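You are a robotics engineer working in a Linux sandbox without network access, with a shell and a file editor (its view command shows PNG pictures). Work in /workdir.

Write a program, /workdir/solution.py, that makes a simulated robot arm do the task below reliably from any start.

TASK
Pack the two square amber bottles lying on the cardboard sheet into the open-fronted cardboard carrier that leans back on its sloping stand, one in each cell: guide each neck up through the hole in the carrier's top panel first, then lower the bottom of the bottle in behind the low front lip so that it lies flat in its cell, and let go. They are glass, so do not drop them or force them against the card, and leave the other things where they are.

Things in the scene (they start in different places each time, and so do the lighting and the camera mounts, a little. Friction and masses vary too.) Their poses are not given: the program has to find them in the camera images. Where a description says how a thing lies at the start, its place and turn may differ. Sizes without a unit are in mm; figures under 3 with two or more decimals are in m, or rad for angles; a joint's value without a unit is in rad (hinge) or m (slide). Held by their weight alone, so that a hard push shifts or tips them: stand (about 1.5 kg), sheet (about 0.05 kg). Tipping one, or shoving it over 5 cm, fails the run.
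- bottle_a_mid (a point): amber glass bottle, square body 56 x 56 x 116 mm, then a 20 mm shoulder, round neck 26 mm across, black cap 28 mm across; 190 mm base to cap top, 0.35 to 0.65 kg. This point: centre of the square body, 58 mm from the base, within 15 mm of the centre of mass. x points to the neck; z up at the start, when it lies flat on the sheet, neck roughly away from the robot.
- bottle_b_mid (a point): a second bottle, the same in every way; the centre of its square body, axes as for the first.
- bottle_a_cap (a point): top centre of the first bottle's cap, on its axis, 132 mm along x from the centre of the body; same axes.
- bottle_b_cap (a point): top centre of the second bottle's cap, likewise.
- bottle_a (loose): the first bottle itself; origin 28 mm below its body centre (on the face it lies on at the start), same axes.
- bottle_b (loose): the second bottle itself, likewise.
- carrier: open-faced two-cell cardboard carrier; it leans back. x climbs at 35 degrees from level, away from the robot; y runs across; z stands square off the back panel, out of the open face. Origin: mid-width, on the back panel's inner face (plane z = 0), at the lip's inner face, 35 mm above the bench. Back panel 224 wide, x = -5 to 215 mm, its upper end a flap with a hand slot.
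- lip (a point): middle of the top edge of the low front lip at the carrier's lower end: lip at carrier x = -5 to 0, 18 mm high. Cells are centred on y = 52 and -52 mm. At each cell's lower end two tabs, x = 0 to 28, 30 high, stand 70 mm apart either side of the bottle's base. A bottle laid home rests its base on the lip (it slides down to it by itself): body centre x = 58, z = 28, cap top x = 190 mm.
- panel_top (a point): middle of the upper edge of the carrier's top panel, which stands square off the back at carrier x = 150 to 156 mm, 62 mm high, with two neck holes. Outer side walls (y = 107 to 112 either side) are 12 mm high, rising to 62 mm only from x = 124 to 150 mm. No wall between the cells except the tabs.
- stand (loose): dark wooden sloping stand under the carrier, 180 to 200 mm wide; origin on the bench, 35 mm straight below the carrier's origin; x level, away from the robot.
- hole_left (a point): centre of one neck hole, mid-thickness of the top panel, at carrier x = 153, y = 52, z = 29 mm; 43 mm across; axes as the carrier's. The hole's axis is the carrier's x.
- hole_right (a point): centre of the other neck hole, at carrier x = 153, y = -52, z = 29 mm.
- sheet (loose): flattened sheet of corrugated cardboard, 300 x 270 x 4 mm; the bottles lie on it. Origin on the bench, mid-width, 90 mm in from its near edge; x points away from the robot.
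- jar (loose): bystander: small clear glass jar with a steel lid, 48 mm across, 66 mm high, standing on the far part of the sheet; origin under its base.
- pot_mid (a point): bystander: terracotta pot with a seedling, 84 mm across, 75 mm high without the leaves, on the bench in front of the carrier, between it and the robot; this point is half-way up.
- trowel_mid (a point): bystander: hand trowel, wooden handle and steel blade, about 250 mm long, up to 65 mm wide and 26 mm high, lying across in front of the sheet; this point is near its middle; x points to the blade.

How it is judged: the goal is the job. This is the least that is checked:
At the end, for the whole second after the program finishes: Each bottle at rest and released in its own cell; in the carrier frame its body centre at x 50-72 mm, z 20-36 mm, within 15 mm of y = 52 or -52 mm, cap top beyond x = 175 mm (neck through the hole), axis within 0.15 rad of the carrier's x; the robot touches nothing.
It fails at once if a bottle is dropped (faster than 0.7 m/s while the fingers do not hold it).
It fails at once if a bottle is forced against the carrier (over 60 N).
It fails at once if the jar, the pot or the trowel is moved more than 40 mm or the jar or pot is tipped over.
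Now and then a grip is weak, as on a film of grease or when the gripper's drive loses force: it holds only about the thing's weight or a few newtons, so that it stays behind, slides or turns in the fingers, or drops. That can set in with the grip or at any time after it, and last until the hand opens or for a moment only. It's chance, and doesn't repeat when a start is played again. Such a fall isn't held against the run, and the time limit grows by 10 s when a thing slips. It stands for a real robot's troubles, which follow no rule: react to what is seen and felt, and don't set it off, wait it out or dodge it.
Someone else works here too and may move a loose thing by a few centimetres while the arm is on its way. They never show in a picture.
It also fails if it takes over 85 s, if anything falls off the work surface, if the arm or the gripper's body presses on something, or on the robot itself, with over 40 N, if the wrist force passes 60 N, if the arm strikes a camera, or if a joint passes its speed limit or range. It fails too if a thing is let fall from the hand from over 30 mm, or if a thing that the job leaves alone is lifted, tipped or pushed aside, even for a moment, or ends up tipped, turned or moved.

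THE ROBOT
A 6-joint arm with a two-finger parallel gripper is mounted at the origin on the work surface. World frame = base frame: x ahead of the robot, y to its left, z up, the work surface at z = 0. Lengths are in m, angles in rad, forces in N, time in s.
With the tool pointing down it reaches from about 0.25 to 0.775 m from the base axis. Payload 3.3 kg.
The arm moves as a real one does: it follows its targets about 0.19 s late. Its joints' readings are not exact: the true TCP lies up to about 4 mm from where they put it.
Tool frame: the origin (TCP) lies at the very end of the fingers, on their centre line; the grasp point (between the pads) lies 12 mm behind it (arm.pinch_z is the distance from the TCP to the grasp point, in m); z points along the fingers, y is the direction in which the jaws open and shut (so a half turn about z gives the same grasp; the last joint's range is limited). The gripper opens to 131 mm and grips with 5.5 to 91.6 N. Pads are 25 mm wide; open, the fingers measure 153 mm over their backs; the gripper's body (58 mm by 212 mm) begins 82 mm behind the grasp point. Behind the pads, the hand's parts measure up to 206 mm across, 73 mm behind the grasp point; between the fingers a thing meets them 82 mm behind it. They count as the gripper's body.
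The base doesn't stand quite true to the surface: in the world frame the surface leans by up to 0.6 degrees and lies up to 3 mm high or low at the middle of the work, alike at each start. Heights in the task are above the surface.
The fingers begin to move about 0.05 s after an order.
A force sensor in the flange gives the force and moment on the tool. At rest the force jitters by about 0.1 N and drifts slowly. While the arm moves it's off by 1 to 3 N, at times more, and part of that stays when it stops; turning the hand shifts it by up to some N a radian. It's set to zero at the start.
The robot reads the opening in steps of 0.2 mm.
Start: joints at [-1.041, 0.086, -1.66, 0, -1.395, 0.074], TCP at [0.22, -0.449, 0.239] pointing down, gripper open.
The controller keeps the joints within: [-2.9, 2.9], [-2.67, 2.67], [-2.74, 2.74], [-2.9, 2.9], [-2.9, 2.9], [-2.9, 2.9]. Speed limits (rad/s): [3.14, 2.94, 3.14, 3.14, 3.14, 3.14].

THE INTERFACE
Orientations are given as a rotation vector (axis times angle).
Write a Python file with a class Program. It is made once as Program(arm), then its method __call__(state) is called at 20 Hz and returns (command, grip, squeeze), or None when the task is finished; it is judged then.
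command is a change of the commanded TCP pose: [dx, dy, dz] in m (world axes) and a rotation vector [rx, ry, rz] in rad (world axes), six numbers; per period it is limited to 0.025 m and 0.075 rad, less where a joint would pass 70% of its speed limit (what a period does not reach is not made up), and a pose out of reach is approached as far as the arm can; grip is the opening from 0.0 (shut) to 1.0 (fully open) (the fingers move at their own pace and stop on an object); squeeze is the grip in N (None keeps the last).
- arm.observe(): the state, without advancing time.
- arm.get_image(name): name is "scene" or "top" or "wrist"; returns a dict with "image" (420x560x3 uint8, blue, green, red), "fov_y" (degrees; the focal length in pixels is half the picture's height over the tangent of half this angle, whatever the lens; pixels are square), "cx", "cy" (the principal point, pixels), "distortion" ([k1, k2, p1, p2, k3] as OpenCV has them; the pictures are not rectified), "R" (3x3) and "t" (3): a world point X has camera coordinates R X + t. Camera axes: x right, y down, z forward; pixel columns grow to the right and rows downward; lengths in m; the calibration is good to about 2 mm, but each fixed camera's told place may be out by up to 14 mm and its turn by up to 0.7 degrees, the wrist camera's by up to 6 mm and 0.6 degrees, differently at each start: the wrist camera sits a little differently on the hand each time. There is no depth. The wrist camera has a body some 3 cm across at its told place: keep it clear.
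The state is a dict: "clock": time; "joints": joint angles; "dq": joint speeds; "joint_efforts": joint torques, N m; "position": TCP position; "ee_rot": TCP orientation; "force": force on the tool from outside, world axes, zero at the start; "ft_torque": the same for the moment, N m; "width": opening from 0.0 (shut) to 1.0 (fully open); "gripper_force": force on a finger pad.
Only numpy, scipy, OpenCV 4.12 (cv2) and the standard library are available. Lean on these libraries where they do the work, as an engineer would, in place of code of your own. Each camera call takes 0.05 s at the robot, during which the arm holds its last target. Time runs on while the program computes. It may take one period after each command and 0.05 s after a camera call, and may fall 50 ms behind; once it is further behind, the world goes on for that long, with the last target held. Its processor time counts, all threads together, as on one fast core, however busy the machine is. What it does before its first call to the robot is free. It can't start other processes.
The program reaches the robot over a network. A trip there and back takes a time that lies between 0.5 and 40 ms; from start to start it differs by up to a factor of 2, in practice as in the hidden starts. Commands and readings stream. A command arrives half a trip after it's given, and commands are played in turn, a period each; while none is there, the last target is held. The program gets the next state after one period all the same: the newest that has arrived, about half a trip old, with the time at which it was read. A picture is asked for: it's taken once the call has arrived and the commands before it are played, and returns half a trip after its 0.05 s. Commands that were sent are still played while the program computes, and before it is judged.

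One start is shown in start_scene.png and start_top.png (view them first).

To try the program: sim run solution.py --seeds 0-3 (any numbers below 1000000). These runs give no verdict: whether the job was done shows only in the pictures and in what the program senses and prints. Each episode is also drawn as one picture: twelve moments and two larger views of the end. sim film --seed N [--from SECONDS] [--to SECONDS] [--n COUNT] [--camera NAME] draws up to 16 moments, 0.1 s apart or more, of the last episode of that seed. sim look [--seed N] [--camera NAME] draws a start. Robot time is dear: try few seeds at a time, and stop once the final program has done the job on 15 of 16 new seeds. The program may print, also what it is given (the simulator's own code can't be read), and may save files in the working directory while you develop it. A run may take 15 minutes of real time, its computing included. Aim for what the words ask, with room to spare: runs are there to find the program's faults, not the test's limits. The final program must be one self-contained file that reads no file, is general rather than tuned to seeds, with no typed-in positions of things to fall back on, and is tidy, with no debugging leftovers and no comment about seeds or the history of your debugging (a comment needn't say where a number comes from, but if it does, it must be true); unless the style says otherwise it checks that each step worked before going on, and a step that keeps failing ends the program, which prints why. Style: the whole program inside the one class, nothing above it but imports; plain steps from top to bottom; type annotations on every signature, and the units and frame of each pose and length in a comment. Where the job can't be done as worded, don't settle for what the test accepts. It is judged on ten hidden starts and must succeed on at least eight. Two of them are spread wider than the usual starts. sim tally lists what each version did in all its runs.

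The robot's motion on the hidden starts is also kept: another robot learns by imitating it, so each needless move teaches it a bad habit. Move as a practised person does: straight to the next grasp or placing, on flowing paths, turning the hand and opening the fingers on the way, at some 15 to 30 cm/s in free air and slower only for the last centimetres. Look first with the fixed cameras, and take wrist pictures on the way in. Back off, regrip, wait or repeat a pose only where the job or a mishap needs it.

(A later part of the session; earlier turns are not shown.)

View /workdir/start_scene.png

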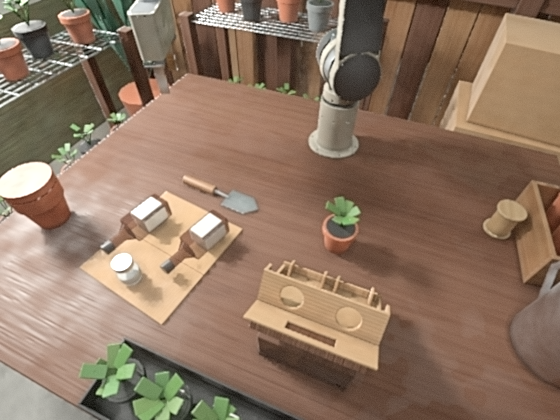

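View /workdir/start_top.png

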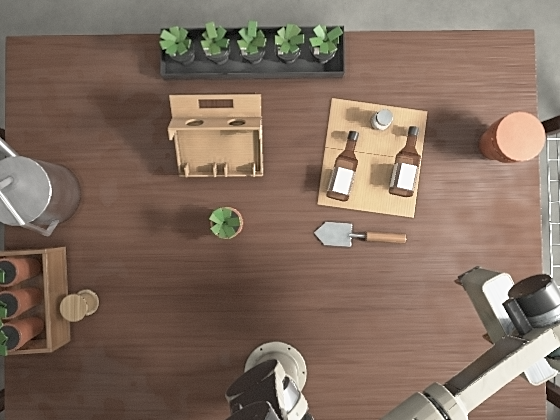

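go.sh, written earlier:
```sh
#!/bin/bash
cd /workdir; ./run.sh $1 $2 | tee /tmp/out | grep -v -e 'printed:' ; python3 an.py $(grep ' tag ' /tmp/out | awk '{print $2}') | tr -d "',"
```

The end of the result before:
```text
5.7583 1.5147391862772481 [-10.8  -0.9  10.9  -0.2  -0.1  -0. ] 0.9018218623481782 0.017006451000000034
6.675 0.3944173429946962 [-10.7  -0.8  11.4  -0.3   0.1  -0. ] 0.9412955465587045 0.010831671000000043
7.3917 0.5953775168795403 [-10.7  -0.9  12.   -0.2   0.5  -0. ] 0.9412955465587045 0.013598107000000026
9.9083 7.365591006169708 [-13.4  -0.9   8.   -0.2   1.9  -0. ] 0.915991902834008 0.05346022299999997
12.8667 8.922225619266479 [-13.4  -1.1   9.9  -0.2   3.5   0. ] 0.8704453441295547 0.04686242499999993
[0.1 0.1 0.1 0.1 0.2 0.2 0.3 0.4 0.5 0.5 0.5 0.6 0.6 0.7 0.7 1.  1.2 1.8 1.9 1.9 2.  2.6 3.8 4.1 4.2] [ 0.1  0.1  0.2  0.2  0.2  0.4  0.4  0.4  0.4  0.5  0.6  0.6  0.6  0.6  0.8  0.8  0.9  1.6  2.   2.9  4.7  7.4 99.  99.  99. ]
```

```bash
cd /workdir; cat > stage.txt <<'E'

Dev = Program
class Program(Dev):
    done = False
    def once(self, m):
        if MODE == m and not self.done: self.done = True; return True
    def leave(self, pose, via=None):
        if via is not None: yield from self.bring(via, self.FAST)
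        yield from self.bring(pose @ self.pose((0, 0, .04)), self.BRISK)
        try:
            yield from self.bring(pose, self.CREEP, self.LIGHT); yield from self.settle(self.LIGHT)
        except self.Bump: pass
        self.held, self.opening = None, .08
        for _ in range(10): yield from self.tick(None)
        yield from self.go(self.hand_now() @ self.pose((0, 0, .12)), self.BRISK)
        yield from self.bring_hand()
        raise self.Mishap('STAGED drop')
    def bring_hand(self):
        yield from self.go(self.over_carrier(self.cells[0]), self.BRISK); yield from self.settle(None)
    def carry(self, index, hemmed_in):
        if self.once('limp'):
            self.lim = True
            try: yield from Dev.carry(self, index, hemmed_in)
            finally: pass
            return
        if self.once('bench'):
            yield from self.bring(self.bottles[index] @ self.pose((0, 0, .17)), self.BRISK)
            s = np.sign(self.in_carrier(self.bottles[index])[1, 3])
            T = self.level(self.carrier) @ self.pose((-.03, -s * .24, -.007), yaw=-s * 2.0)
            yield from self.bring(self.over_carrier(0) , self.FAST)
            yield from self.leave(T, T @ self.pose((0, 0, .18)))
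        yield from Dev.carry(self, index, hemmed_in)
        if self.once('across'):
            yield from self.leave(self.cap_at(.125, self.cells[0] * .5, .022, .2) @ self.pose((0, 0, 0), yaw=0.0))
        if self.once('far'):
            raise self.Mishap('STAGED far slip')
        if self.once('moved'):
            self.carrier = self.nudge(self.carrier, np.r_[-.02, .03, 0, 0, 0, .08])
    lim = False
    def __call__(self, s):
        r = Dev.__call__(self, s)
        if self.held is None: self.lim = False
        return (r[0], r[1], 5.5) if r is not None and self.lim else r
    def lay_down(self):
        if self.once('lip'):
            yield from self.bring(self.threaded(.028, .2), self.SLOW)
            yield from self.bring(self.threaded(.028, .12), self.CREEP); yield from self.settle(None); return
        yield from Dev.lay_down(self)
    def line_up(self, index):
        yield from Dev.line_up(self, index)
        if self.once('miss'): self.carrier = self.nudge(self.carrier, np.r_[0, .0, .0, 0, 0, 0]) @ self.pose((0, .025, 0))
    n = 0
    def track_bottle(self, v, i):
        r = Dev.track_bottle(self, v, i); self.n += 1
        if MODE == 'moved' and self.n == 1: self.bottles[i] = self.nudge(self.bottles[i], np.r_[-.025, .03, 0, 0, 0, .15])
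        return r
E
cat > st.sh <<'E'
#!/bin/bash
cd /workdir; for a in "$@"; do m=${a%:*}; (echo "MODE='$m'"; cat stage.txt) > /tmp/st.txt; echo "== $m"; ./go.sh ${a#*:} /tmp/st.txt; done
E
chmod +x st.sh; ./st.sh limp:1 bench:2 across:3 lip:4 moved:5 miss:6 far:20
```

```text
== limp
seed 1: ran (26.67 s, 0.29 s of it while the program computed)
  peaks (forces smoothed over 0.04 s; joint_speed as a share of its limit): {'wrist_N': 8.31, 'joint_speed': 0.46}
    tag 908795
    At 5.1 s the grip has lost its force.
    in cell [58.1, -51.6, 26.0, -0.1, 0.4, 0.8] [91]
    in cell [58.0, 51.9, 25.4, 0.2, 0.1, 0.5] [92]
    Both bottles are packed.
seed 1 drawn, picture: /workdir/pics/film_22_1.png
1 run
908795 hand-carrier 25 q5min 0.48
   no insertion 5.0 5.2
   pot 11 free 17 entry [-0.4  1.2] worst [ 2.1 -2.1] tab -0.8 lip 5.3 end [  5.3 -52.1   1.8]
   pot 14 free 16 entry [-0.6  1.4] worst [ 2.4 -1.9] tab -0.6 lip 5.4 end [ 5.4 52.   1.9]
    [b12.2/43-93 c12.4/48-90 b1.0/95 b4.2/95 cinf/ b0.2/96 h1.1/96 c1.8/92 h0.4/92 c1.1/85 h0.3/93 c1.3/85 b3.0/91 b17.6/42-95 cinf/ b1.1/96 h2.0/96 cinf/ h1.3/93 c2.0/81 h0.3/91 c0.8/84 b2.9/92]
== bench
seed 2: stopped at 26.62 s: the arm or the gripper's body pressed on something with over 40 N (26.62 s, 1.15 s of it while the program computed)
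  peaks (forces smoothed over 0.04 s; joint_speed as a share of its limit): {'wrist_N': 50.82, 'joint_speed': 0.45}
    tag 188dee
    At 14.4 s STAGED drop.
    At 21.1 s the wrist camera gets no steady sight of the bottle.
seed 2 drawn, picture: /workdir/pics/film_23_2.png
1 run
188dee hand-carrier 81 q5min 1.00
   no insertion 4.575 9.475
    [b16.5/39-94 c16.1/57-77 b2.2/92 binf/0-32-0-26-0-24 binf/43-40 cinf/ binf/43-28-47-38-43-41 binf/41-40-46-35-46-43 binf/35-41-50-37-43-42 binf/31-49-44-32-48-44 binf/37-37-41-37-44-41]
== across
seed 3: stopped at 15.97 s: the arm or the gripper's body pressed on something with over 40 N (15.97 s, 0.74 s of it while the program computed)
  peaks (forces smoothed over 0.04 s; joint_speed as a share of its limit): {'wrist_N': 46.17, 'joint_speed': 0.46}
    tag 91c9cc
    At 10.2 s STAGED drop.
seed 3 drawn, picture: /workdir/pics/film_24_3.png
1 run
91c9cc hand-carrier 43 q5min 0.71
   no insertion 5.1083 7.7833
    [b11.7/41-91 cinf/37-43 b2.9/90 h0.8/82 cinf/ h1.4/91 c14.1/38-88 binf/7-22-22-23-21-22]
== lip
seed 4: ran (35.6 s, 2.04 s of it while the program computed)
  peaks (forces smoothed over 0.04 s; joint_speed as a share of its limit): {'wrist_N': 5.92, 'joint_speed': 0.43}
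    tag f3e2a4
    in cell [58.0, 52.0, 28.0, -0.0, 0.0, 0.0] [37, 50, 35, 35, 44, 43]
    At 11.1 s the bottle is not seen lying in its cell.
    in cell [58.0, 52.0, 28.0, -0.0, 0.0, 0.0] [46, 44, 25, 30, 37, 34]
    in cell [-50.9, 55.4, 40.7, 8.9, 33.8, 5.4] [38, 49]
    in cell [-49.8, 55.3, 40.0, 8.9, 33.7, 5.4] [44, 40, 49, 39, 52, 53]
    in cell [-49.8, 55.3, 40.0, 8.9, 33.7, 5.4] [39, 52, 41, 41, 49, 51]
    in cell [-49.8, 55.3, 40.0, 8.9, 33.7, 5.4] [43, 45, 39, 39, 44, 34]
    in cell [-49.8, 55.3, 40.0, 8.9, 33.7, 5.4] [40, 39, 40, 40, 44, 43]
    At 17.2 s the wrist camera gets no steady sight of the bottle.
    in cell [-49.8, 55.3, 40.0, 8.9, 33.7, 5.4] [43, 42, 38, 46, 46, 42]
    in cell [-49.6, 55.0, 40.2, 8.6, 33.7, 5.1] [51, 52]
    in cell [-49.6, 55.0, 40.3, 8.7, 33.7, 5.2] [45, 53, 48, 48, 53, 53]
    in cell [-49.6, 55.0, 40.3, 8.7, 33.7, 5.2] [40, 56, 42, 41, 55, 48]
    in cell [-49.6, 55.0, 40.3, 8.7, 33.7, 5.2] [39, 38, 47, 40, 44, 45]
    in cell [-49.6, 55.0, 40.3, 8.7, 33.7, 5.2] [45, 37, 38, 44, 47, 45]
    At 23.7 s the wrist camera gets no steady sight of the bottle.
    in cell [-49.6, 55.0, 40.3, 8.7, 33.7, 5.2] [48, 44, 47, 47, 51, 44]
    in cell [-49.6, 54.7, 43.8, 6.8, 33.8, 4.1] [59, 47]
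    in cell [-49.6, 54.8, 43.8, 6.8, 33.7, 4.1] [47, 51, 51, 50, 51, 51]
    in cell [-49.6, 54.8, 43.8, 6.8, 33.7, 4.1] [53, 47, 43, 42, 46, 46]
    in cell [-49.6, 54.8, 43.8, 6.8, 33.7, 4.1] [51, 47, 42, 41, 44, 46]
    in cell [-49.6, 54.8, 43.8, 6.8, 33.7, 4.1] [50, 51, 42, 44, 47, 38]
    At 30.0 s the wrist camera gets no steady sight of the bottle.
    in cell [-49.6, 54.8, 43.8, 6.8, 33.7, 4.1] [45, 47, 47, 48, 49, 49]
    Giving up: a bottle is still not packed after 4 tries.
seed 4 drawn, picture: /workdir/pics/film_25_4.png
1 run
f3e2a4 hand-carrier 53 q5min 0.64
   pot 9 free 16 entry [0.4 0.9] worst [-2.7 -2.1] tab -0.5 lip 99.0 end [-11.1  51.5  22.7]
    [b11.3/60-96 c2.1/59-51 b3.6/94 h1.3/89 c6.0/61-85 h0.4/89 c2.5/79-78 h0.7/88 c0.9/84 binf/37-50-35-35-44-43 binf/46-44-25-30-37-34 binf/38-49 c1.3/81 binf/44-40-49-39-52-53 binf/39-52-41-41-49-51 binf/43-45-39-39-44-34 binf/40-39-40-40-44-43 binf/43-42-38-46-46-42 binf/51-52 c0.2/79-79 binf/45-53-48-48-53-53 binf/40-56-42-41-55-48 binf/39-38-47-40-44-45 binf/45-37-38-44-47-45 binf/48-44-47-47-51-44 b5.0/59-47 c0.0/82 binf/47-51-51-50-51-51 binf/53-47-43-42-46-46 binf/51-47-42-41-44-46 binf/50-51-42-44-47-38 binf/45-47-47-48-49-49]
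== moved
seed 5: ran (25.74 s, 0.23 s of it while the program computed)
  peaks (forces smoothed over 0.04 s; joint_speed as a share of its limit): {'wrist_N': 8.94, 'joint_speed': 0.42}
    tag 574d5e
    in cell [60.2, -51.6, 26.0, -0.1, -0.1, 0.8] [85]
    in cell [60.1, 51.8, 25.4, 0.0, -0.2, 0.2] [87]
    Both bottles are packed.
seed 5 drawn, picture: /workdir/pics/film_26_5.png
1 run
574d5e hand-carrier 45 q5min 0.32
   pot 28 free 20 entry [-1.5  0.8] worst [0.3 2.9] tab -0.7 lip 5.4 end [  5.4 -52.    1.9]
   pot 10 free 15 entry [-0.7  1.6] worst [-0.2  3.2] tab -0.2 lip 5.3 end [ 5.3 52.   1.9]
    [b5.0/97 cinf/ b55.3/16-80 b0.5/96 h1.2/92 cinf/ h0.6/94 c4.1/84 h4.8/97 c43.9/21-80 h0.4/97 c0.2/84 b3.0/85 b6.6/92 cinf/ b1.1/94 h1.2/94 cinf/ h0.3/89 c3.1/86 h0.4/95 c1.4/76-76 b3.3/87]
== miss
seed 6: ran (25.18 s, 0.39 s of it while the program computed)
  peaks (forces smoothed over 0.04 s; joint_speed as a share of its limit): {'wrist_N': 7.14, 'joint_speed': 0.34}
    tag 8d67fd
    At 8.2 s the wrist felt an unplanned contact.
    in cell [57.1, 51.3, 25.7, 0.3, 0.3, -0.1] [93]
    in cell [56.4, -52.6, 25.9, -0.1, 0.6, 0.5] [90]
    Both bottles are packed.
seed 6 drawn, picture: /workdir/pics/film_27_6.png
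1 run
8d67fd hand-carrier 41 q5min 0.44
   pot 24 free 16 entry [ 2.8 -0.2] worst [11.2 -0.2] tab -2.9 lip 4.8 end [ 5.2 50.8 -0.4]
   pot 12 free 15 entry [0.3 0.9] worst [-3.1 -2.7] tab -2.9 lip 4.1 end [  4.7 -53.3  -0.1]
    [b4.8/97 c6.6/45-81 b1.1/95 h2.3/99 c1.5/83 h0.3/83 c2.3/80-80 h0.8/85 c0.5/86 h0.4/82 c24.5/38-88 b3.1/93 b3.9/96 cinf/ b0.8/97 h1.7/97 c6.0/46-79 h0.5/96 c1.8/87 h0.6/86 c0.6/80 b3.8/90]
== far
seed 20: ran (31.28 s, 0.26 s of it while the program computed)
  peaks (forces smoothed over 0.04 s; joint_speed as a share of its limit): {'wrist_N': 7.27, 'joint_speed': 0.31}
    tag 849830
    At 6.6 s STAGED far slip.
    At 9.6 s the wrist felt an unplanned contact.
    in cell [57.9, -51.8, 25.4, 0.2, 0.5, 0.7] [91]
    in cell [57.8, 52.3, 24.3, 0.4, 0.1, 0.1] [92]
    Both bottles are packed.
seed 20 drawn, picture: /workdir/pics/film_28_20.png
1 run
849830 hand-carrier 45 q5min 0.38
   no insertion 4.925 9.5583
   pot 13 free 17 entry [-0.6  1.3] worst [ 2.6 -2.2] tab -0.6 lip 5.4 end [  5.4 -52.    2. ]
   pot 10 free 16 entry [-1.9  1.5] worst [1.8 3.1] tab -0.6 lip 5.4 end [ 5.4 52.   2. ]
    [b9.9/42-83 c14.0/38-80 b2.6/95 h1.8/92 cinf/ h0.6/90 c2.2/80 b1.0/98 cinf/ b0.2/100 h1.4/97 cinf/ h0.4/90 c0.1/79-79 h0.6/87 c1.8/79-79 b3.9/91 b11.7/38-100 cinf/ b2.3/93 h1.7/88 cinf/ h1.0/87 c2.0/76-75 h0.8/90 c0.9/73-55 b4.1/92]
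```

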